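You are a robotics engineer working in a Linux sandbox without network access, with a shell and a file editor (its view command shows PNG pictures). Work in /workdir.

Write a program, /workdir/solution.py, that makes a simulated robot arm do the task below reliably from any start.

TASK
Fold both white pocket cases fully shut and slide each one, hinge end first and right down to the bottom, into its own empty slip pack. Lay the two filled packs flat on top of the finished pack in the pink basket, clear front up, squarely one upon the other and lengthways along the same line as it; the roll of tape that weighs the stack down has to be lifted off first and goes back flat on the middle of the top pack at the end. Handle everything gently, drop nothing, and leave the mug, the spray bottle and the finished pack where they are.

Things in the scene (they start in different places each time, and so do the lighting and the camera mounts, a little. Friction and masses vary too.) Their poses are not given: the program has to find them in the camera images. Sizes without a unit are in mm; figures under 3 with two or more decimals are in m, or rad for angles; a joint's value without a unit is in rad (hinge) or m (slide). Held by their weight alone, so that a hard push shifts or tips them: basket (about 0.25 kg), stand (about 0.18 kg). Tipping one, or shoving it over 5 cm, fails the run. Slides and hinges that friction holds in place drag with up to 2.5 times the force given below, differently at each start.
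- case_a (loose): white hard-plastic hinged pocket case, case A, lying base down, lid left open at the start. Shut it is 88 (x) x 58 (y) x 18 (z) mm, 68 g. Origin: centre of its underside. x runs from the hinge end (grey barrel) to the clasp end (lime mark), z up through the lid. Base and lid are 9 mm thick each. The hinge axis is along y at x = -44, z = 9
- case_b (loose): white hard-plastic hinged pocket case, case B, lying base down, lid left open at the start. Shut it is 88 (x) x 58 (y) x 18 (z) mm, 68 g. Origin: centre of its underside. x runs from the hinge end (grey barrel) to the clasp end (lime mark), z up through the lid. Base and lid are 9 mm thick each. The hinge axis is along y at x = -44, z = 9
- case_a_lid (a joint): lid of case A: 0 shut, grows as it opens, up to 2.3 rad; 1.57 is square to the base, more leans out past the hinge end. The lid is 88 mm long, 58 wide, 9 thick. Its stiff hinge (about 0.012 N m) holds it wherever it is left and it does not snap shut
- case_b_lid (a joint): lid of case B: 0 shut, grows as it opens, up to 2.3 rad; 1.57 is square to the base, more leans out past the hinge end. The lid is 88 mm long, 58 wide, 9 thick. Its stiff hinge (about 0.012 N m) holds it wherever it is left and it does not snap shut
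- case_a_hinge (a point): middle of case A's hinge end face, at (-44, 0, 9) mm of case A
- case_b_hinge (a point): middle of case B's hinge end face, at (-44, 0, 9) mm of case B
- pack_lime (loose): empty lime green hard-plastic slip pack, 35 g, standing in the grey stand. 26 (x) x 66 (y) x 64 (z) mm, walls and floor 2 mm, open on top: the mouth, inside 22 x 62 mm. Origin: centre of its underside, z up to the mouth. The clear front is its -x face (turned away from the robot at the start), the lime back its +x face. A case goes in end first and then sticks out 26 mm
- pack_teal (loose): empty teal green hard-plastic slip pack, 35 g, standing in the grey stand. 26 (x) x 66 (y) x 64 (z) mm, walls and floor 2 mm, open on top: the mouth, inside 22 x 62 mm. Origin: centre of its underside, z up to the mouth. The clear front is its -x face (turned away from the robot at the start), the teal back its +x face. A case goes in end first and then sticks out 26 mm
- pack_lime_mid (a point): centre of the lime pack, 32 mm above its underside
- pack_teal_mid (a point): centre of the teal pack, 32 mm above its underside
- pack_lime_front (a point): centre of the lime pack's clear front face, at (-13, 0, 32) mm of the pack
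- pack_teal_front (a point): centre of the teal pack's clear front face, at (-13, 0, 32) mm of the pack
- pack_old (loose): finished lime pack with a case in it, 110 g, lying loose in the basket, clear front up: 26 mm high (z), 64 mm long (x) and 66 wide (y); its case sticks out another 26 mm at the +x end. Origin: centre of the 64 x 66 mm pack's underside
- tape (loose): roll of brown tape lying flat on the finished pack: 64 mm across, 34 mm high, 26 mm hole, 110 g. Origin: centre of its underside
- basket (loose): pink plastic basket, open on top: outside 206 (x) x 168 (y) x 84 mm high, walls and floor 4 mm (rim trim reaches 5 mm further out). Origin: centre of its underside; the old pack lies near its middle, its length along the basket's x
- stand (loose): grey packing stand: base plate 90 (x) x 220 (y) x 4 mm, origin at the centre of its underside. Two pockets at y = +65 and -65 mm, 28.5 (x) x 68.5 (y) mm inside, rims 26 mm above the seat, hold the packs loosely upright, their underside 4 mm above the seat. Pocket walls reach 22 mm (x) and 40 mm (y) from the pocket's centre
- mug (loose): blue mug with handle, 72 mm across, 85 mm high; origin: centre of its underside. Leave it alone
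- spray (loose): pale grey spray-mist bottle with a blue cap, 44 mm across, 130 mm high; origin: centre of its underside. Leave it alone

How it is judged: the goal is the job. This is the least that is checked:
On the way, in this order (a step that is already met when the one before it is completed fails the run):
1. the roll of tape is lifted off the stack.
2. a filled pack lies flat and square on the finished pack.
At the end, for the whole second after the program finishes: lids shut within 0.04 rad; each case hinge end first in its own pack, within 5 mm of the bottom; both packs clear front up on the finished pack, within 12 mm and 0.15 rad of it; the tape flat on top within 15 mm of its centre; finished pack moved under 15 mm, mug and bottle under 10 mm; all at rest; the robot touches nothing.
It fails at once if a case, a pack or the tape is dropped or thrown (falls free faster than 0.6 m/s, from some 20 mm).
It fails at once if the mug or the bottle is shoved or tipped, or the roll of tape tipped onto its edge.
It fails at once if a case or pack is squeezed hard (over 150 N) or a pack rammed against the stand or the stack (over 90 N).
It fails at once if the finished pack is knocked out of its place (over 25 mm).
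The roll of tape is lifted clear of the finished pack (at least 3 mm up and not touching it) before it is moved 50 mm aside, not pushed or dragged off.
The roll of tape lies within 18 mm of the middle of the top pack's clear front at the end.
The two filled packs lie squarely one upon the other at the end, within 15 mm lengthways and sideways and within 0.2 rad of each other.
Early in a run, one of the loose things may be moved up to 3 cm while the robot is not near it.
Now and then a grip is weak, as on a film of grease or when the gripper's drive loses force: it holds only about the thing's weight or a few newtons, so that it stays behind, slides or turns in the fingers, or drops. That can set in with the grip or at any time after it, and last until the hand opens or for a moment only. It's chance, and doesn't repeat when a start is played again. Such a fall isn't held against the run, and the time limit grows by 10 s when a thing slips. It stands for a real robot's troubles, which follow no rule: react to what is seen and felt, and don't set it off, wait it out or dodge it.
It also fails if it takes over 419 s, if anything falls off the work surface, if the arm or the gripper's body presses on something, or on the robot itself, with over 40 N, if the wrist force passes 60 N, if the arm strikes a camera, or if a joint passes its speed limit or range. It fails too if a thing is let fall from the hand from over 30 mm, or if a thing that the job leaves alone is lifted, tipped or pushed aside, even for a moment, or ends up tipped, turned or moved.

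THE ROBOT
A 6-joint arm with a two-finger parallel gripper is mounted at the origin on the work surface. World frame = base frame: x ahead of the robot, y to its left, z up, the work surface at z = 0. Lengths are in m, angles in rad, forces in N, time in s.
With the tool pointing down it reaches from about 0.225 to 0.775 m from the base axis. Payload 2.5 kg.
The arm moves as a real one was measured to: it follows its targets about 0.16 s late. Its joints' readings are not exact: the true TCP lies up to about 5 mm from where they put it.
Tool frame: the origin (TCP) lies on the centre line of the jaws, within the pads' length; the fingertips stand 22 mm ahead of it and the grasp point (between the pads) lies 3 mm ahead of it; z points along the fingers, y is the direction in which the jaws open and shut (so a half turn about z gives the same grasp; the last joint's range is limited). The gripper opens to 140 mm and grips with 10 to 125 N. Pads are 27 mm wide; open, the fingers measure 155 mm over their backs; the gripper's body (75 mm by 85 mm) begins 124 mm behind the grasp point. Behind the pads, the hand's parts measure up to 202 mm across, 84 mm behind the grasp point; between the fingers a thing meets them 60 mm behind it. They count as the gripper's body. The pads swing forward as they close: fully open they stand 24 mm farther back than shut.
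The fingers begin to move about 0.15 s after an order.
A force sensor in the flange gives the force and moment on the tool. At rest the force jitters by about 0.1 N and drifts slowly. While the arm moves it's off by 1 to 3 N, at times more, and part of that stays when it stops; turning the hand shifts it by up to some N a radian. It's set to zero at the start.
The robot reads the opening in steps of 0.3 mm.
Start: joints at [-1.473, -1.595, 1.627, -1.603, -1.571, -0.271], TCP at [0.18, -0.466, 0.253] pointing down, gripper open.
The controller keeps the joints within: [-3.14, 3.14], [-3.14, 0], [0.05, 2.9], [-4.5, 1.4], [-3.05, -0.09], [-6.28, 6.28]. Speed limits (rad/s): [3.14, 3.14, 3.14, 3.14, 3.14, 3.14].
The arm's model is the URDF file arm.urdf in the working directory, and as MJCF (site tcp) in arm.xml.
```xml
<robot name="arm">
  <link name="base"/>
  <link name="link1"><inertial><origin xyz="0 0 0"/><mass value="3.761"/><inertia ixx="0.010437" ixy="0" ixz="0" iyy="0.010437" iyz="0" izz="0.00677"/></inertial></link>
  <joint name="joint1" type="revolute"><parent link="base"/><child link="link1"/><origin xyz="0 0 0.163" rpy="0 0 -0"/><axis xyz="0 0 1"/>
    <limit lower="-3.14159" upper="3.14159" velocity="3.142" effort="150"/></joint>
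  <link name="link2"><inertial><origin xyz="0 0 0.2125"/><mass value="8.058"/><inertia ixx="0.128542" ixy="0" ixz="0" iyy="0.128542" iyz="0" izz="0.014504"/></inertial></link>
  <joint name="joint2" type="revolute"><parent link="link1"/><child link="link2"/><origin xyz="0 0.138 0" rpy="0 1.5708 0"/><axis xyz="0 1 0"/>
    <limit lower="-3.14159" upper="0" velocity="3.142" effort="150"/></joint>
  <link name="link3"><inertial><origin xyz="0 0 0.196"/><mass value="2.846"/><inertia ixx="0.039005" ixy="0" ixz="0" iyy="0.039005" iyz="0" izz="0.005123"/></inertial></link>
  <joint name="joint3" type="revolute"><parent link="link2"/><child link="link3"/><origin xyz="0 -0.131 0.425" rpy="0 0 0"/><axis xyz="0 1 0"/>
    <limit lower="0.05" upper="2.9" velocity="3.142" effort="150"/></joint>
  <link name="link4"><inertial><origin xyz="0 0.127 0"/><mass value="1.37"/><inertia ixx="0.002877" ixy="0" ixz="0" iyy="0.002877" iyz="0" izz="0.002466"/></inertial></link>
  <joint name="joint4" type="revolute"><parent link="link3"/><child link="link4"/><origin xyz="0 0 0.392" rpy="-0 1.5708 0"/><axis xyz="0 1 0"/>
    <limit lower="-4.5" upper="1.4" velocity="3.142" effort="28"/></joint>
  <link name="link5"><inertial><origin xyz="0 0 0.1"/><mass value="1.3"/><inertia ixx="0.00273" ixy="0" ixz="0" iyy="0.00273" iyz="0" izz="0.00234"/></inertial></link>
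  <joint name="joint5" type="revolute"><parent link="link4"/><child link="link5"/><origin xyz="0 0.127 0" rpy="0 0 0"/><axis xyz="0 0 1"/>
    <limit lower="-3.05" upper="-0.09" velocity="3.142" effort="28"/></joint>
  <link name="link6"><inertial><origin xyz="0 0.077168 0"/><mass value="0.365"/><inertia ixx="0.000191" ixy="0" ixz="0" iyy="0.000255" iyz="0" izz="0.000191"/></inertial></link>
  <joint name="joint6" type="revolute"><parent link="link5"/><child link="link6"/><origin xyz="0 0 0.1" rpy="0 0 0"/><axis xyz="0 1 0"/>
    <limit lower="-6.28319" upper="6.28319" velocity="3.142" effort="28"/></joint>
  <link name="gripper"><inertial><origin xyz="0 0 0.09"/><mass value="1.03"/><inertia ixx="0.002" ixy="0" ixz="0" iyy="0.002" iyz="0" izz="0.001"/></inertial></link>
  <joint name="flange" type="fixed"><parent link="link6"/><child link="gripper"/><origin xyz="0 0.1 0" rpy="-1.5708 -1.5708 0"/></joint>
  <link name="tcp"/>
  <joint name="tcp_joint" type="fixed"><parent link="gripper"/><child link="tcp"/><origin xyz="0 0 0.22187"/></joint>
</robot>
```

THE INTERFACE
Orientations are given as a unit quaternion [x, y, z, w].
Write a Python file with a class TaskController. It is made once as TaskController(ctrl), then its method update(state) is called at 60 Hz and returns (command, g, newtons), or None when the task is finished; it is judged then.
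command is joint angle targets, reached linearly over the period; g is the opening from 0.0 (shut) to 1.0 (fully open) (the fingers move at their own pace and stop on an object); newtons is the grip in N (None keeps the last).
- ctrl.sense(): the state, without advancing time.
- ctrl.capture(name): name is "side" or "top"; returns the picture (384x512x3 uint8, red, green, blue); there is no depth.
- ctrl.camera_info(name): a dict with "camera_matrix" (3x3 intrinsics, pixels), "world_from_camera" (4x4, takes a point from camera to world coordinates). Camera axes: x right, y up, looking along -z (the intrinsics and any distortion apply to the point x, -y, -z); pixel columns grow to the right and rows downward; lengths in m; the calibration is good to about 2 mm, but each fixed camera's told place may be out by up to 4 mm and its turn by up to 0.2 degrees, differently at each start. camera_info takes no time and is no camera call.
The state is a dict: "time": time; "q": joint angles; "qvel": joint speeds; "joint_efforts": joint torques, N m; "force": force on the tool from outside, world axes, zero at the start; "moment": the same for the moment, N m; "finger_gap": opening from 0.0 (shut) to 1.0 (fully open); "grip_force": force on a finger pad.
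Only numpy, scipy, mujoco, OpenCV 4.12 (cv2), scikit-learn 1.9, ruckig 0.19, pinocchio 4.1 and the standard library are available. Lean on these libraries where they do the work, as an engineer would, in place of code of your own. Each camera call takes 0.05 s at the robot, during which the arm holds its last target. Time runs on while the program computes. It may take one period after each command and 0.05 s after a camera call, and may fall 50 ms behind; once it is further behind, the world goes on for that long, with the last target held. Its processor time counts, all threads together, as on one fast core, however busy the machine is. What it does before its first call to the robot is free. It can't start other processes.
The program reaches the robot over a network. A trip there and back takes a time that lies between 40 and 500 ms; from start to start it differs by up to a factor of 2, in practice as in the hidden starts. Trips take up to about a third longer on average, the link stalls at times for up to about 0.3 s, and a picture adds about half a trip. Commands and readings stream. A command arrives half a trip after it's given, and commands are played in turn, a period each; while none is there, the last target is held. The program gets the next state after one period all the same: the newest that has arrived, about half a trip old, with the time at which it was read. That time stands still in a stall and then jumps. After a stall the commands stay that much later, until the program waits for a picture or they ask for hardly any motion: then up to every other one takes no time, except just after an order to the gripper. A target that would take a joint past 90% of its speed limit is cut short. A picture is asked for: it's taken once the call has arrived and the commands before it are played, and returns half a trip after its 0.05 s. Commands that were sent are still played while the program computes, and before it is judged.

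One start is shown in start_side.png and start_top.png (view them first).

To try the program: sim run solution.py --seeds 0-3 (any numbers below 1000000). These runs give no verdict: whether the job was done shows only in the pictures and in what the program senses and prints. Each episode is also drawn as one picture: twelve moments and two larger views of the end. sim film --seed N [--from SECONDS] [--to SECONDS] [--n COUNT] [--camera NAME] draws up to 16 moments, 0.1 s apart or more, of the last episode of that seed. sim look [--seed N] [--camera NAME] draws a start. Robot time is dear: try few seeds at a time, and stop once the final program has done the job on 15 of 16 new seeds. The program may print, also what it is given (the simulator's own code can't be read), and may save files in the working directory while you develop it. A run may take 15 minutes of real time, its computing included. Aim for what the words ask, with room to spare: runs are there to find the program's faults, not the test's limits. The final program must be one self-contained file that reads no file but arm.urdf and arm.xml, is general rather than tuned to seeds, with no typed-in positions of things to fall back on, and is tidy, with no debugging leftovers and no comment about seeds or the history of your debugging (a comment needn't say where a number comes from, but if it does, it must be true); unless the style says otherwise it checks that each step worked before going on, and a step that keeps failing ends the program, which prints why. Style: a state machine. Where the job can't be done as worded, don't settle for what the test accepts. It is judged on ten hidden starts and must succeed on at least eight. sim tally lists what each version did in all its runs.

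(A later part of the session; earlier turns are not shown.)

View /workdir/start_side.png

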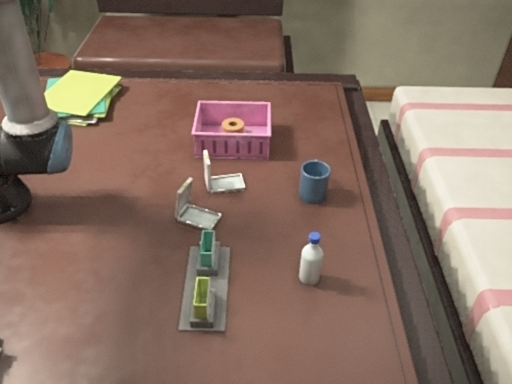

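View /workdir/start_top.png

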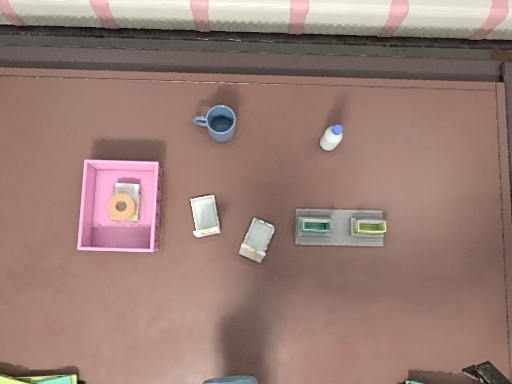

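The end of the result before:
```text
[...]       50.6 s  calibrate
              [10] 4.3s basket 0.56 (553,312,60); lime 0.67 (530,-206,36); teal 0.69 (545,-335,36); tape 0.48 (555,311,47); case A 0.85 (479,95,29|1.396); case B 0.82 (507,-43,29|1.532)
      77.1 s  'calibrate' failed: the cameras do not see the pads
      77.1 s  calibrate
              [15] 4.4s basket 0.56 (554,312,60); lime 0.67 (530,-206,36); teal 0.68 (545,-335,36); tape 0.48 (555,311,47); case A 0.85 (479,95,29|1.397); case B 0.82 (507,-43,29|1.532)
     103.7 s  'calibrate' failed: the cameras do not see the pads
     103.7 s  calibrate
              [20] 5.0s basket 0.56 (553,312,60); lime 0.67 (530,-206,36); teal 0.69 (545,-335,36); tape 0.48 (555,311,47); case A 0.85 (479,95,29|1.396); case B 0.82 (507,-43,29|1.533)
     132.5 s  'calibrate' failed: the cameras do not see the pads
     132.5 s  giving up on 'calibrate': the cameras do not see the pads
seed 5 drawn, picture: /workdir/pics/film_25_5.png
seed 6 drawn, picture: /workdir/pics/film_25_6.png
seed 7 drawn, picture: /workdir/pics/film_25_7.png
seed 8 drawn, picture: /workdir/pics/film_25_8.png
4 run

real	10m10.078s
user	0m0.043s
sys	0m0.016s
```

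```bash
cd /workdir && cat src/e_ctrl.py
```

```bash
cd /workdir && cat src/d_arm.py
```

```bash
cd /workdir && cat src/b_vision.py
```

```bash
cd /workdir && cat src/c_scene.py; cat src/a_geom.py
```

```text


# ---------------------------------------------------------------- grasps

CLEARANCE = 16 * MM     # how much wider than a thing the jaws open
LIFT = 15 * MM          # a thing is lifted this far, and the grip looked at, before it is carried
HOVER = 15 * MM         # and it is looked at again this far above where it goes
STANDOFF = 2.5 * MM     # the last stretch down to a surface is done by feel
SLIP = 6.5 * MM         # a thing seen farther than this from where it was gripped has slipped
LIGHT_GRIP = 18         # lets a thing slide in the fingers before the wrist is overloaded
FIRM_GRIP = 40          # for a case held out level by its end
OUTWARD_LEAN_REACH, INWARD_LEAN_REACH = 0.5, 0.59     # where the hand has most room to lean either way


@dataclass(eq=False)
class Carry:
    """A planned carry: the paths to a thing and up with it, the thing in the tool frame, and where it is to go.

    `sag` is how much lower than `load` says the thing was last seen.
    """
    name: str
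    there: list
    up: np.ndarray
    load: Thing
    width: float
    goal: np.ndarray
    hover: float
    sag: float = 0.0


def nearest_half_turn(pose):
    """Of the two tool poses that give the same grasp, the one nearer to the parked hand."""
    return pose if pose[:3, 1] @ Robot.PARK[:3, 1] >= 0 else pose @ frame(rotation=turn(np.pi * Z))


def width_between_pads(thing, jaw):
    return 64 * MM if thing.kind == "tape" else float(np.ptp(thing.corners() @ jaw))


def grasp(thing, goal, jaw, lean, pick_floor, place_floor):
    """A grip across `jaw` that reaches as near to the thing's centre as it can.

    The fingertips stay above `pick_floor` where the thing is, and above `place_floor` once it is at `goal`.
    """
    width = width_between_pads(thing, jaw)
    if abs(jaw[2]) > 0.75:
        raise NoPath("the jaws would stand too steeply")
    across = np.cross(jaw, Z) / np.linalg.norm(np.cross(jaw, Z))
    rotation = np.c_[across, -jaw, -np.cross(across, jaw)]
    rotation = turn(lean * jaw) @ rotation
    tip = thing.centre() + 14 * MM * rotation[:, 2]
    carry = goal @ np.linalg.inv(thing.pose)
    for _ in range(2):
        for motion, floor in ((np.eye(4), pick_floor), (carry, place_floor)):
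            lowest = apply(motion, tip + np.outer((-1, 1), PAD.high[0] * rotation[:, 0]))[:, 2].min()
            rise = motion[2, :3] - (motion[2, :3] @ jaw) * jaw
            tip = tip + max(floor - lowest, 0.0) * rise / (rise @ rise)
    body = CASE_SHUT if thing.kind == "shut case" else thing.parts()[0][0]
    pinched = apply(np.linalg.inv(thing.pose), tip - 4 * MM * rotation[:, 2])
    if np.any(pinched < body.low) or np.any(pinched > body.high):
        raise NoPath("the fingers would not get hold of it")
    return frame(tip - fingertip_reach(width) * rotation[:, 2], rotation), width


# ---------------------------------------------------------------- the robot's skills

class Robot:
    """Motions, grips and looks.  Each is a generator that yields once for every control period."""
    PARK = hand_pose((0.29, 0.0, 0.24))
    CAMERAS = ("top", "side")

    def __init__(self, ctrl):
        self.ctrl, self.arm = ctrl, Arm()
        self.cameras = []
        for name in self.CAMERAS:
            info = ctrl.camera_info(name)
            self.cameras.append(Camera(info["camera_matrix"], info["world_from_camera"] @ np.diag([1, -1, -1, 1])))
        self.state = ctrl.sense()
        self.q = np.array(self.state["q"])
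        self.park_q = self.arm.straight(self.q, self.PARK)[-1]
        self.gap, self.newtons = JAW_SPAN, 20
        self.forces = deque(maxlen=15)
        self.loaded = False

    def feel(self, state):
        self.state = state
        self.forces.append(np.array(state["force"]))

    def command(self):
        return self.q, self.gap / JAW_SPAN, self.newtons

    def pose(self):
        return self.arm.pose(self.q)

    def felt_gap(self):
        return self.state["finger_gap"] * JAW_SPAN

    def force(self, samples=3):
        return np.mean(list(self.forces)[-samples:], axis=0)

    def tick(self):
        yield
        if self.loaded and not self.holding():
            self.loaded = False
            raise Slipped("it slid out of the fingers")

    def wait(self, seconds):
        for _ in range(round(seconds / TICK)):
            yield from self.tick()

    def settle(self):
        """Waits until the readings show the arm at its target."""
        for _ in range(120):
            if np.abs(self.q - self.state["q"]).max() < 6e-4:
                break
            yield from self.tick()

    def follow(self, *paths, speed=0.4, guard=None):
        """Runs along paths.  If the force changes by more than `guard`, backs off and fails."""
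        for path in paths:
            targets, calm = self.arm.timed(path, speed), self.force(10)
            for i, self.q in enumerate(targets):
                yield from self.tick()
                if guard and np.linalg.norm(self.force() - calm) > guard:
                    reached = int(np.argmin(np.abs(targets[:i + 1] - self.state["q"]).max(1)))
                    for self.q in targets[max(reached - 12, 0):i + 1][::-2]:
                        yield from self.tick()
                    raise StepFailed("it met something on the way")

    def move(self, goal, speed=0.1, guard=None):
        yield from self.follow(self.arm.straight(self.q, goal), speed=speed, guard=guard)

    def shift(self, vector, speed=0.1, guard=None):
        yield from self.move(shifted(self.pose(), vector), speed, guard)

    def touch(self, depth, threshold=2.5, lead=0.6 * MM):
        """Creeps down by at most `depth`, and returns whether it met something.

        The target never leads the newest reading by more than `lead`, which bounds the force whatever
        the link's delay.
        """
        yield from self.settle()
        yield from self.wait(0.15)
        start, calm, down, overdue = self.pose(), self.force(9), 0.0, 0
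        while overdue < 3:
            reached = start[2, 3] - self.arm.pose(self.state["q"])[2, 3]
            if self.force()[2] - calm[2] > threshold:
                self.q = self.arm.solve(shifted(start, -reached * Z), self.q)
                return True
            down = min(depth, down + 4 * MM * TICK, max(down, reached + lead))
            overdue += reached > depth - 0.2 * MM
            self.q = self.arm.solve(shifted(start, -down * Z), self.q)
            yield from self.tick()
        return False

    def fingers(self, gap, speed=0.04):
        """Moves the fingers slowly and waits until they stand."""
        start = self.felt_gap()
        for self.gap in np.linspace(start, gap, int(abs(gap - start) / speed / TICK) + 2):
            yield from self.tick()
        for _ in range(60):
            if abs(self.felt_gap() - gap) < 1 * MM or (gap < start and self.state["grip_force"] > 0.7 * self.newtons):
                break
            yield from self.tick()

    def grip(self, width, newtons):
        """Closes on something of a known width, again if the grip is felt to be weak.

        The fingers are sent only a little way in: should a pack slip, they must not catch its narrower case.
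        """
        self.newtons = newtons
        yield from self.settle()
        for _ in range(3):
            yield from self.fingers(width - (6 * MM if newtons <= LIGHT_GRIP else 10 * MM))
            yield from self.wait(0.15)
            if not self.holding() or self.felt_gap() > width + 3 * MM:
                raise StepFailed(f"the fingers stopped at {self.felt_gap() / MM:.0f} mm, not {width / MM:.0f} mm")
            if self.state["grip_force"] > 0.5 * newtons:
                self.loaded = True
                return
            yield from self.release()
        raise StepFailed("the grip stays weak")

    def release(self):
        self.loaded = False
        yield from self.fingers(min(self.felt_gap() + CLEARANCE, JAW_SPAN))

    def holding(self):
        return self.felt_gap() > self.gap + 1.2 * MM

    def pads(self):
        return Thing("pads", self.pose(), self.felt_gap())

    def look(self, at=None):
        """Takes pictures with the arm at rest; the top one is left out if the arm hides the thing looked at."""
        yield from self.wait(0.3)
        views = []
        for name, camera in zip(self.CAMERAS, self.cameras):
            view = View(camera, None, self.arm.shadow(self.q, self.felt_gap(), camera))
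            if not at or name == "side" or view.hidden[view.outline(at)].mean() < 0.6:
                view.picture = self.ctrl.capture(name)
                views.append(view)
        yield from self.tick()
        return views

    def park(self, obstacles):
        """Goes up and then back to where the arm is out of both cameras' way."""
        start = self.pose()
        for height in np.arange(max(start[2, 3], 0.13), 0.34, 0.03):
            try:
                paths = [self.arm.straight(self.q, raised(start, height))] if height > start[2, 3] else []
                paths.append(np.linspace(paths[0][-1] if paths else self.q, self.park_q, 30))
                self.arm.check(paths[-1][1:], self.gap, obstacles)
            except NoPath:
                continue
            yield from self.follow(*paths[:-1], speed=0.25)
            yield from self.follow(paths[-1], speed=0.55)
            return
        raise StepFailed("there is no clear way back")


# ---------------------------------------------------------------- the state machine

def first_plan(plan, options):
    reason = NoPath("there is no room")
    for option in options:
        try:
            return plan(*option)
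        except NoPath as problem:
            reason = problem
    raise reason


class TaskController:
    """Each state is a generator method that returns the next state and its arguments."""
    TRIES, FAILURES = 5, 12

    def __init__(self, ctrl):
        self.robot, self.scene = Robot(ctrl), Scene()
        self.arm = self.robot.arm
        self.carry = None
        self.felt_shut = set()
        self.machine = self.run()

    def update(self, state):
        self.robot.feel(state)
        try:
            next(self.machine)
        except StopIteration:
            return None
        return self.robot.command()

    def say(self, text):
        print(f"{self.robot.state['time']:6.1f} s  {text}")

    def run(self):
        state, arguments = self.calibrate, ()
        tries, failures, problem = Counter(), 0, "it does not come out right"
        while state:
            title = " ".join((state.__name__.replace("_", " "), *arguments))
            if state not in (self.look, self.let_go):
                tries[title] += 1
                if tries[title] > self.TRIES:
                    return self.say(f"giving up on '{title}': {problem}")
                self.say(title)
            try:
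                state, *arguments = yield from state(*arguments)
            except StepFailed as failure:
                failures, problem = failures + 1, failure
                self.say(f"'{title}' failed: {problem}")
                if failures > self.FAILURES:
                    return self.say("giving up: too many steps have failed")
                if state != self.calibrate:
                    state = self.put_down if self.carry else self.let_go
                arguments = ()

    # -- states

    def calibrate(self):
        """Shows the pads to the cameras over the work, and touches the table."""
        robot, scene, arm = self.robot, self.scene, self.arm
        if robot.gap < JAW_SPAN:
            yield from robot.park(scene.others())
        scene.survey((yield from robot.look()))
        cases = np.mean([scene[name].centre() for name in CASES], axis=0)
        robot.gap = 0.0

        def clear_pose(point, lean):
            pose = hand_pose(point, 0, lean)
            arm.check([arm.solve(pose, robot.park_q)], robot.gap, scene.others(), margin=0.035)
            arm.route(robot.park_q, pose, robot.gap, scene.others(), lowest=0.15)
            return pose

        poses = [first_plan(clear_pose, product(scene.spots_before_bare_table(near, 0.15), [-0.95]))
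                 for near in (scene["stand"].centre(), cases, scene["basket"].centre())]
        low = first_plan(clear_pose, product(scene.free_spots(cases, 0.06) + 0.034 * Z, (0.7, 0.5, 0.3)))
        sightings, touches = [], []
        for pose in (*poses, low):
            yield from robot.follow(*arm.route(robot.q, pose, robot.gap, scene.others(), lowest=0.15))
            if pose is low:
                if not (yield from robot.touch(0.018, lead=0.9 * MM)):
                    raise StepFailed("the table was not felt")
                touches.append((robot.q, Thing("pads", np.eye(4)).corners()))
                yield from robot.shift(0.01 * Z)
            for i, view in enumerate((yield from robot.look())):
                pixel = sight_pads(view, robot.pads())
                if pixel is not None:
                    sightings.append((i, robot.q, pixel))
        if min(sum(i == camera for i, _, _ in sightings) for camera in (0, 1)) < 2:
            raise StepFailed("the cameras do not see the pads")
        offsets, cameras, misfit = calibrated(arm, robot.cameras, sightings, touches)
        if misfit > 1.5:
            raise StepFailed("the sightings of the pads disagree")
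        arm.offsets, robot.cameras = offsets, cameras
        self.say(f"  {len(sightings)} sightings of the pads agree to {misfit:.1f} pixels")
        scene.recalibrate(cameras[0])
        return (self.look,)

    def look(self):
        """Finds everything with the arm out of the way, and decides what is to be done next."""
        robot, scene = self.robot, self.scene
        yield from robot.park(scene.others())
        scene.update((yield from robot.look()))
        stack = scene.stack()
        if len(stack) == 2:
            if np.linalg.norm(scene["tape"].pose[:3, 3] - self.tape_place()) > 7 * MM or upward(scene["tape"])[2] < 0.99:
                return (self.replace_tape,)
            self.say("done")
            return (None,)
        if scene.in_basket("tape"):
            return (self.lift_tape,)
        cases = [name for name in CASES if name in scene.things]
        for name in cases:
            ajar = scene[name].joint > (0.1 if name in self.felt_shut else 0.025)
            if upward(scene[name])[2] < 0.99:
                return (self.squeeze if ajar and abs(upward(scene[name])[1]) > 0.9 else self.lay_out), name
            if ajar:
                return (self.fold_lid if scene[name].joint > 1.0 else self.press_lid), name
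        if cases:
            pack = next(name for name in PACKS if scene[name].kind == "pack")
            return (self.insert, cases[0], pack) if upward(scene[pack])[2] > 0.97 else (self.lay_out, pack)
        name = min((name for name in PACKS if name not in stack), key=lambda name: (
            -bottom(scene[name]) * scene.in_basket(name), scene.in_stand(name), -scene[name].centre()[1]))
        pack = scene[name]
< truncated lines 345-423 >
...ack.pose, PACK_MOUTH)[2], -pack.pose[:3, 2]
        goals = [end.pose @ CASE_IN_PACK for end in (pack, end_for_end(pack))]
        goals.sort(key=lambda goal: goal[:3, 2] @ goal[:3, 3])
        options = [(goal, case.pose[:3, 1], lean, bottom(case) + 2 * MM, mouth + 2.5 * MM)
                   for goal in goals for lean in (0.72, 0.62, 0.8, 0.52)]
        depth, hover = 62 * MM, 10 * MM
        try:
            carry = self.plan_carry(name, case, options, depth + hover)
        except NoPath:
            return self.lay_out, name
        yield from self.fetch(carry)
        robot.newtons = LIGHT_GRIP
        above = case.at(shifted(carry.goal, -(depth + hover) * down))
        for _ in range(4):
            views = yield from self.inspect(exactly=True)
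            error = difference(self.held(), above)
            if clasp_vote(views, self.held()) < -0.3:
                scene.expect(name, end_for_end(scene[name]))
                carry.load = end_for_end(carry.load)
                raise StepFailed("the case is the wrong way round")
            if error > 6 * MM:
                yield from robot.shift(0.01 * Z)
            yield from robot.move(self.tool_for(above.pose))
            if error < 2.5 * MM:
                break
        else:
            raise StepFailed("the case does not keep still in the fingers")
        for miss in 1.5 * MM * np.array([0 * X, X, -X, Y, -Y]):
            yield from robot.move(shifted(self.tool_for(above.pose), (hover - 2 * MM) * down + miss), 0.04)
            if not (yield from robot.touch(5 * MM, lead=1 * MM)):
                break
            self.say("  the case caught on the rim")
            yield from robot.shift(-4 * MM * down)
        else:
            raise StepFailed("the case does not enter the pack")
        room = min(bottom(self.held()) - carry.goal[2, 3] + 44 * MM, bottom(robot.pads()) - mouth)
        yield from robot.shift((room - 2 * MM) * down, 0.03, guard=8)
        yield from self.feel_ground(6 * MM, carry.goal)
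        yield from robot.release()
        self.carry = None
        del scene.things[name]
        scene.expect(pack_name, Thing("filled pack", pack.pose))
        return (self.look,)

    def lay_out(self, name):
        """Sets a thing down on free table, turned a step nearer to the way it is needed if that can be done."""
        scene, thing = self.scene, self.scene[name]
        vertical = upward(thing)
        as_it_lies = np.sign(vertical) * (np.abs(vertical) == np.abs(vertical).max())
        if name in CASES:
            thing, needed = Thing("shut case", thing.pose), Z
        else:
            needed = -X if thing.kind == "filled pack" and (as_it_lies @ (Z - X)) > 0 else Z
        floor = bottom(thing) + (27 * MM if scene.in_stand(name) else 3 * MM)

        def options():
            for up, rise in product((needed, as_it_lies), (0.0, 0.012, 0.024)):
                leans = (0.0, 0.3, 0.55) if up @ as_it_lies else (0.68, 0.58, 0.48, 0.85)
                for jaw in (axis for axis in (Y, X, Z) if not axis @ up and not axis @ as_it_lies):
                    for goal, sign, lean in product(self.table_goals(name, thing, up, jaw), (1, -1), leans):
                        yield goal, thing.pose[:3, :3] @ jaw, sign * lean, floor + rise, 3 * MM

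        yield from self.transfer(name, thing, options())
        return (self.look,)

    def stack_pack(self, name):
        """Takes a pack that lies front up from above and lays it on the stack."""
        scene = self.scene
        pack, goal = scene[name], scene.stack_pose(len(scene.stack()) + 1)
        floors = [bottom(thing) + 4 * MM for thing in (pack, pack.at(goal))]
        try:
            yield from self.transfer(name, pack, [(goal, pack.pose[:3, 1], lean, *floors) for lean in (0, 0.3, -0.3)])
        except NoPath:
            if self.carry:
                raise
            return self.lay_out, name
        return (self.look,)

    def squeeze(self, name):
        """Pinches a lying pack endways to push its case home, or shuts a case that lies on its side."""
        robot, scene, thing = self.robot, self.scene, self.scene[name]
        home, jaw = replace(thing, joint=0.0), thing.pose[:3, 2]
        floor = bottom(thing) + 4 * MM
        pick, width = grasp(home, home.pose, jaw, 0.0, floor, floor)
        extent = thing.corners() @ jaw
        pick = nearest_half_turn(shifted(pick, ((extent.min() + extent.max()) / 2 - pick[:3, 3] @ jaw) * jaw))
        gap = min(np.ptp(extent) + CLEARANCE, JAW_SPAN)
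        yield from self.take_hold(name, self.arm.route(robot.q, pick, gap, scene.others(), lowest=0.15), width, 15, gap)
        scene.expect(name, placed(home, pick[:3, 3], bottom(thing)))
        yield from robot.release()
        return (self.look,)

    def put_down(self):
        """After a failure with something still in the fingers: puts it back, or else anywhere on the table."""
        robot, scene, carry = self.robot, self.scene, self.carry
        name, start = carry.name, scene[carry.name].pose
        yield from robot.wait(0.4)
        if not robot.holding():
            return (self.let_go,)
        robot.loaded = True
        out_of_pocket = scene.in_stand(name) and bottom(self.held()) > 24 * MM
        if np.linalg.norm((self.held().pose - start)[:2, 3]) < 0.03 and not out_of_pocket:
            yield from self.set_down(start)
            return (self.look,)
        if name in CASES and 0 < self.held().pose[2, 3] - carry.goal[2, 3] + 0.01 < carry.hover:
            yield from robot.shift((carry.goal[2, 3] + carry.hover - self.held().pose[2, 3]) * Z, 0.04, guard=10)
        yield from self.inspect()
        jaw = np.eye(3)[np.argmax(np.abs(carry.load.pose[1, :3]))]
        ups = [up for up in ((-X, Z, X) if name in PACKS else (Z, -Z)) if not up @ jaw]
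        goals = [goal for up in ups for goal in self.table_goals(name, self.held(), up, jaw, any_way=True)]
        carry.hover = HOVER
        carry.goal, paths = first_plan(lambda goal: (goal, self.route_with_load(goal)), zip(goals))
        yield from robot.follow(*paths, speed=0.25)
        yield from self.inspect()
        yield from self.set_down(carry.goal)
        return (self.look,)

    def let_go(self):
        """After a failure with nothing to carry: frees the fingers."""
        robot, carry = self.robot, self.carry
        if carry:
            self.scene.lost.add(carry.name)
            self.felt_shut.discard(carry.name)
        self.carry = None
        if self.scene.lost or robot.holding():
            yield from robot.release()
        self.scene.last_seen.clear()
        return (self.look,)

    # -- parts of states

    def table_goals(self, name, thing, up, jaw, any_way=False):
        """Poses on free table with the thing's axis `up` upright and its axis `jaw` across the arm's reach."""
        scene = self.scene
        reach, share = (OUTWARD_LEAN_REACH, 0.5) if name in CASES else (INWARD_LEAN_REACH, 0.35)
        between = (1 - share) * scene["stand"].centre() + share * scene["basket"].centre()
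        goals = []
        for spot, side in product(scene.free_spots(reach * turn(heading(between) * Z) @ X, 0.075, name)[:30:3], (1, -1)):
            rotation = Rotation.align_vectors([Z, side * turn(heading(spot) * Z) @ Y], [up, jaw])[0].as_matrix()
            if any_way or name not in CASES or rotation[:, 0] @ spot > -0.1:
                goals.append(placed(thing.at(frame(rotation=rotation)), spot, 0.0).pose)
        return sorted(goals, key=lambda goal: np.linalg.norm(turn_vector(goal[:3, :3] @ thing.pose[:3, :3].T)) > 2.3)

    def route_with_load(self, goal):
        robot, carry = self.robot, self.carry
        place = self.tool_for(goal)
        if place[2, 2] > -0.35 or bottom(robot.pads().at(place)) < bottom(carry.load.at(goal)) - 5 * MM:
            raise NoPath("it cannot be set down as it is held")
        self.arm.solve(place, robot.q, any_turn=True)
        return self.arm.route(robot.q, shifted(place, carry.hover * Z), carry.width, self.scene.others(carry.name),
                              carry.load)

    def tape_place(self):
        return apply(self.scene[self.scene.stack()[-1]].pose, PACK_MIDDLE) + PACK_THICKNESS / 2 * Z

    def tape_options(self, places):
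        tape = self.scene["tape"]
        axis = tape.pose[:3, 2]
        if axis[2] > 0.99:
            ways = [(turn(angle * Z) @ self.scene["basket"].pose[:3, 0], 0.0) for angle in np.pi / 4 * np.array([0, 2, 1, -1])]
        else:
            jaw, tilt = np.cross(Z, axis) / np.linalg.norm(np.cross(Z, axis)), np.arccos(axis[2])
            ways = [(jaw, share * tilt) for share in (0.5, 0.8, 0.2, 0.0)]
        level = Rotation.align_vectors([Z], [axis])[0].as_matrix() @ tape.pose[:3, :3]
        return [(frame(place, level), jaw, lean, bottom(tape) + 5 * MM, place[2] + 5 * MM)
                for place in places for jaw, lean in ways]

    def held(self):
        return self.carry.load.at(self.robot.pose() @ self.carry.load.pose)

    def tool_for(self, pose):
        return pose @ np.linalg.inv(self.carry.load.pose)

    def take_hold(self, name, paths, width, newtons, opening=None):
        """Goes over a thing, makes sure that it has not been moved meanwhile, goes down and grips it."""
        robot, scene = self.robot, self.scene
        robot.gap = opening or width + CLEARANCE
        yield from robot.follow(*paths[:-1])
        if not scene.still_there(name, (yield from robot.look(scene[name])), robot.pads()):
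            raise StepFailed("it is no longer where it was seen")
        yield from robot.follow(paths[-1], speed=0.15)
        scene.lost.add(name)
        yield from robot.grip(width, newtons)
        scene.lost.remove(name)

    def plan_carry(self, name, thing, options, hover):
        """Plans to pick a thing up and bring it to `hover` above a goal.  Options are arguments for `grasp`."""
        robot, scene, arm = self.robot, self.scene, self.arm

        def plan(goal, *how):
            pick, width = grasp(thing, goal, *how)
            pick, gap = nearest_half_turn(pick), width + CLEARANCE
            load = thing.at(np.linalg.inv(pick) @ thing.pose)
            place = goal @ np.linalg.inv(load.pose)
            if place[2, 2] > -0.4:
                raise NoPath("the hand would lie too flat")
            q = arm.solve(pick, robot.q)
            arm.check([q], gap, scene.others())
            arm.check([arm.solve(place, q)], gap, scene.others(name))
            there = arm.route(robot.q, pick, gap, scene.others(), lowest=0.15)
            up = arm.straight(there[-1][-1], shifted(pick, LIFT * Z))
            arm.route(up[-1], shifted(place, hover * Z), width, scene.others(name), load)
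            return Carry(name, there, up, load, width, goal, hover)

        return first_plan(plan, options)

    def fetch(self, carry):
        """Picks a thing up and brings it over its goal."""
        robot = self.robot
        yield from self.take_hold(carry.name, carry.there, carry.width, FIRM_GRIP if carry.name in CASES else LIGHT_GRIP)
        self.carry, gripped = carry, carry.load
        yield from robot.follow(carry.up, speed=0.06)
        yield from self.inspect()
        if carry.load is not gripped:
            raise Slipped("it has moved in the fingers")
        *across, last = self.route_with_load(carry.goal)
        yield from robot.follow(*across, speed=0.3)
        yield from robot.follow(last, speed=0.25)

    def inspect(self, exactly=False):
        """Looks at the thing in the hand, and notes its pose there if it has slipped or is wanted `exactly`."""
        robot, carry, thing = self.robot, self.carry, self.held()
        views = yield from robot.look(thing)
        tool = robot.pose()
        jaw = tool[:3, 1]
        level = np.cross(jaw, Z)
        shifts = [5 * MM * np.cross(jaw, level)]
        if len(views) > 1 or abs(level @ views[0].camera.pose[:3, 2]) < 0.4:
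            shifts.append(5 * MM * level)
        if len(views) > 1 and exactly:
            shifts.append(2 * MM * jaw)
        ways = freedom(shifts, [0.1 * jaw])
        context = [*self.scene.neighbours(thing, carry.name), robot.pads()]
        seen = best_fit([thing], ways, views, context)
        slipped = seen.share < 0.3 or difference(seen.thing, thing) > SLIP
        if slipped:
            pivot = apply(tool, (fingertip_reach(carry.width) - 10 * MM) * Z)
            guesses = [thing.at(shifted(turned_about(thing.pose, pivot, angle * jaw), -drop * Z))
                       for angle in np.linspace(-1.2, 1.2, 9) for drop in (0.0, 0.012)]
            seen = best_fit([guess for guess in guesses if guess.centre()[2] < thing.centre()[2] + 2 * MM
                             and bottom(guess) > -5 * MM], ways, views, context)
            if seen.share < 0.15:
                raise Slipped("it cannot be made out in the hand")
            self.say(f"  seen {difference(seen.thing, thing) / MM:.0f} mm from where it was gripped")
        if exactly or difference(seen.thing, thing) > SLIP:
            carry.load = seen.thing.at(np.linalg.inv(tool) @ seen.thing.pose)
        carry.sag = max(bottom(self.held()) - bottom(seen.thing), 0.0)
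        return views

    def feel_ground(self, depth, goal):
        """Creeps down until the thing is borne.  One that is loose in the fingers may arrive unfelt."""
        if (yield from self.robot.touch(depth)):
            self.say(f"  down, {(self.held().pose[2, 3] - goal[2, 3]) / MM:+.1f} mm from the expected height")
        else:
            self.say("  down, but no contact was felt")

    def set_down(self, goal):
        """Lowers the thing in the hand onto a surface, by feel at the end, and lets it go."""
        robot, carry = self.robot, self.carry
        held, settled = self.held(), carry.load.at(goal)
        level, tilt = bottom(settled), turn_vector(held.pose[:3, :3] @ goal[:3, :3].T)

        def plan(left_over):
            aim = settled.at(turned_about(goal, settled.centre(), left_over * tilt)).resting(level)
            tool = self.tool_for(aim.pose)
            standoff = STANDOFF + max(level - bottom(robot.pads().at(tool)), carry.sag)
            path = self.arm.straight(robot.q, shifted(tool, standoff * Z))
            self.arm.solve(shifted(tool, -7 * MM * Z), path[-1])
            self.arm.check(path[-1:], carry.width, [t for t in self.scene.others(carry.name) if t.kind != "stand"])
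            return path, standoff

        path, standoff = first_plan(plan, zip((0.0, 0.4, 0.7, 1.0)))
        yield from robot.follow(path, speed=0.03, guard=12)
        yield from self.feel_ground(standoff + 7 * MM, goal)
        self.scene.expect(carry.name, self.scene[carry.name].at(goal))
        yield from robot.release()
        self.carry = None

    def transfer(self, name, thing, options):
        carry = self.plan_carry(name, thing, options, HOVER)
        yield from self.fetch(carry)
        yield from self.inspect()
        yield from self.set_down(carry.goal)
```

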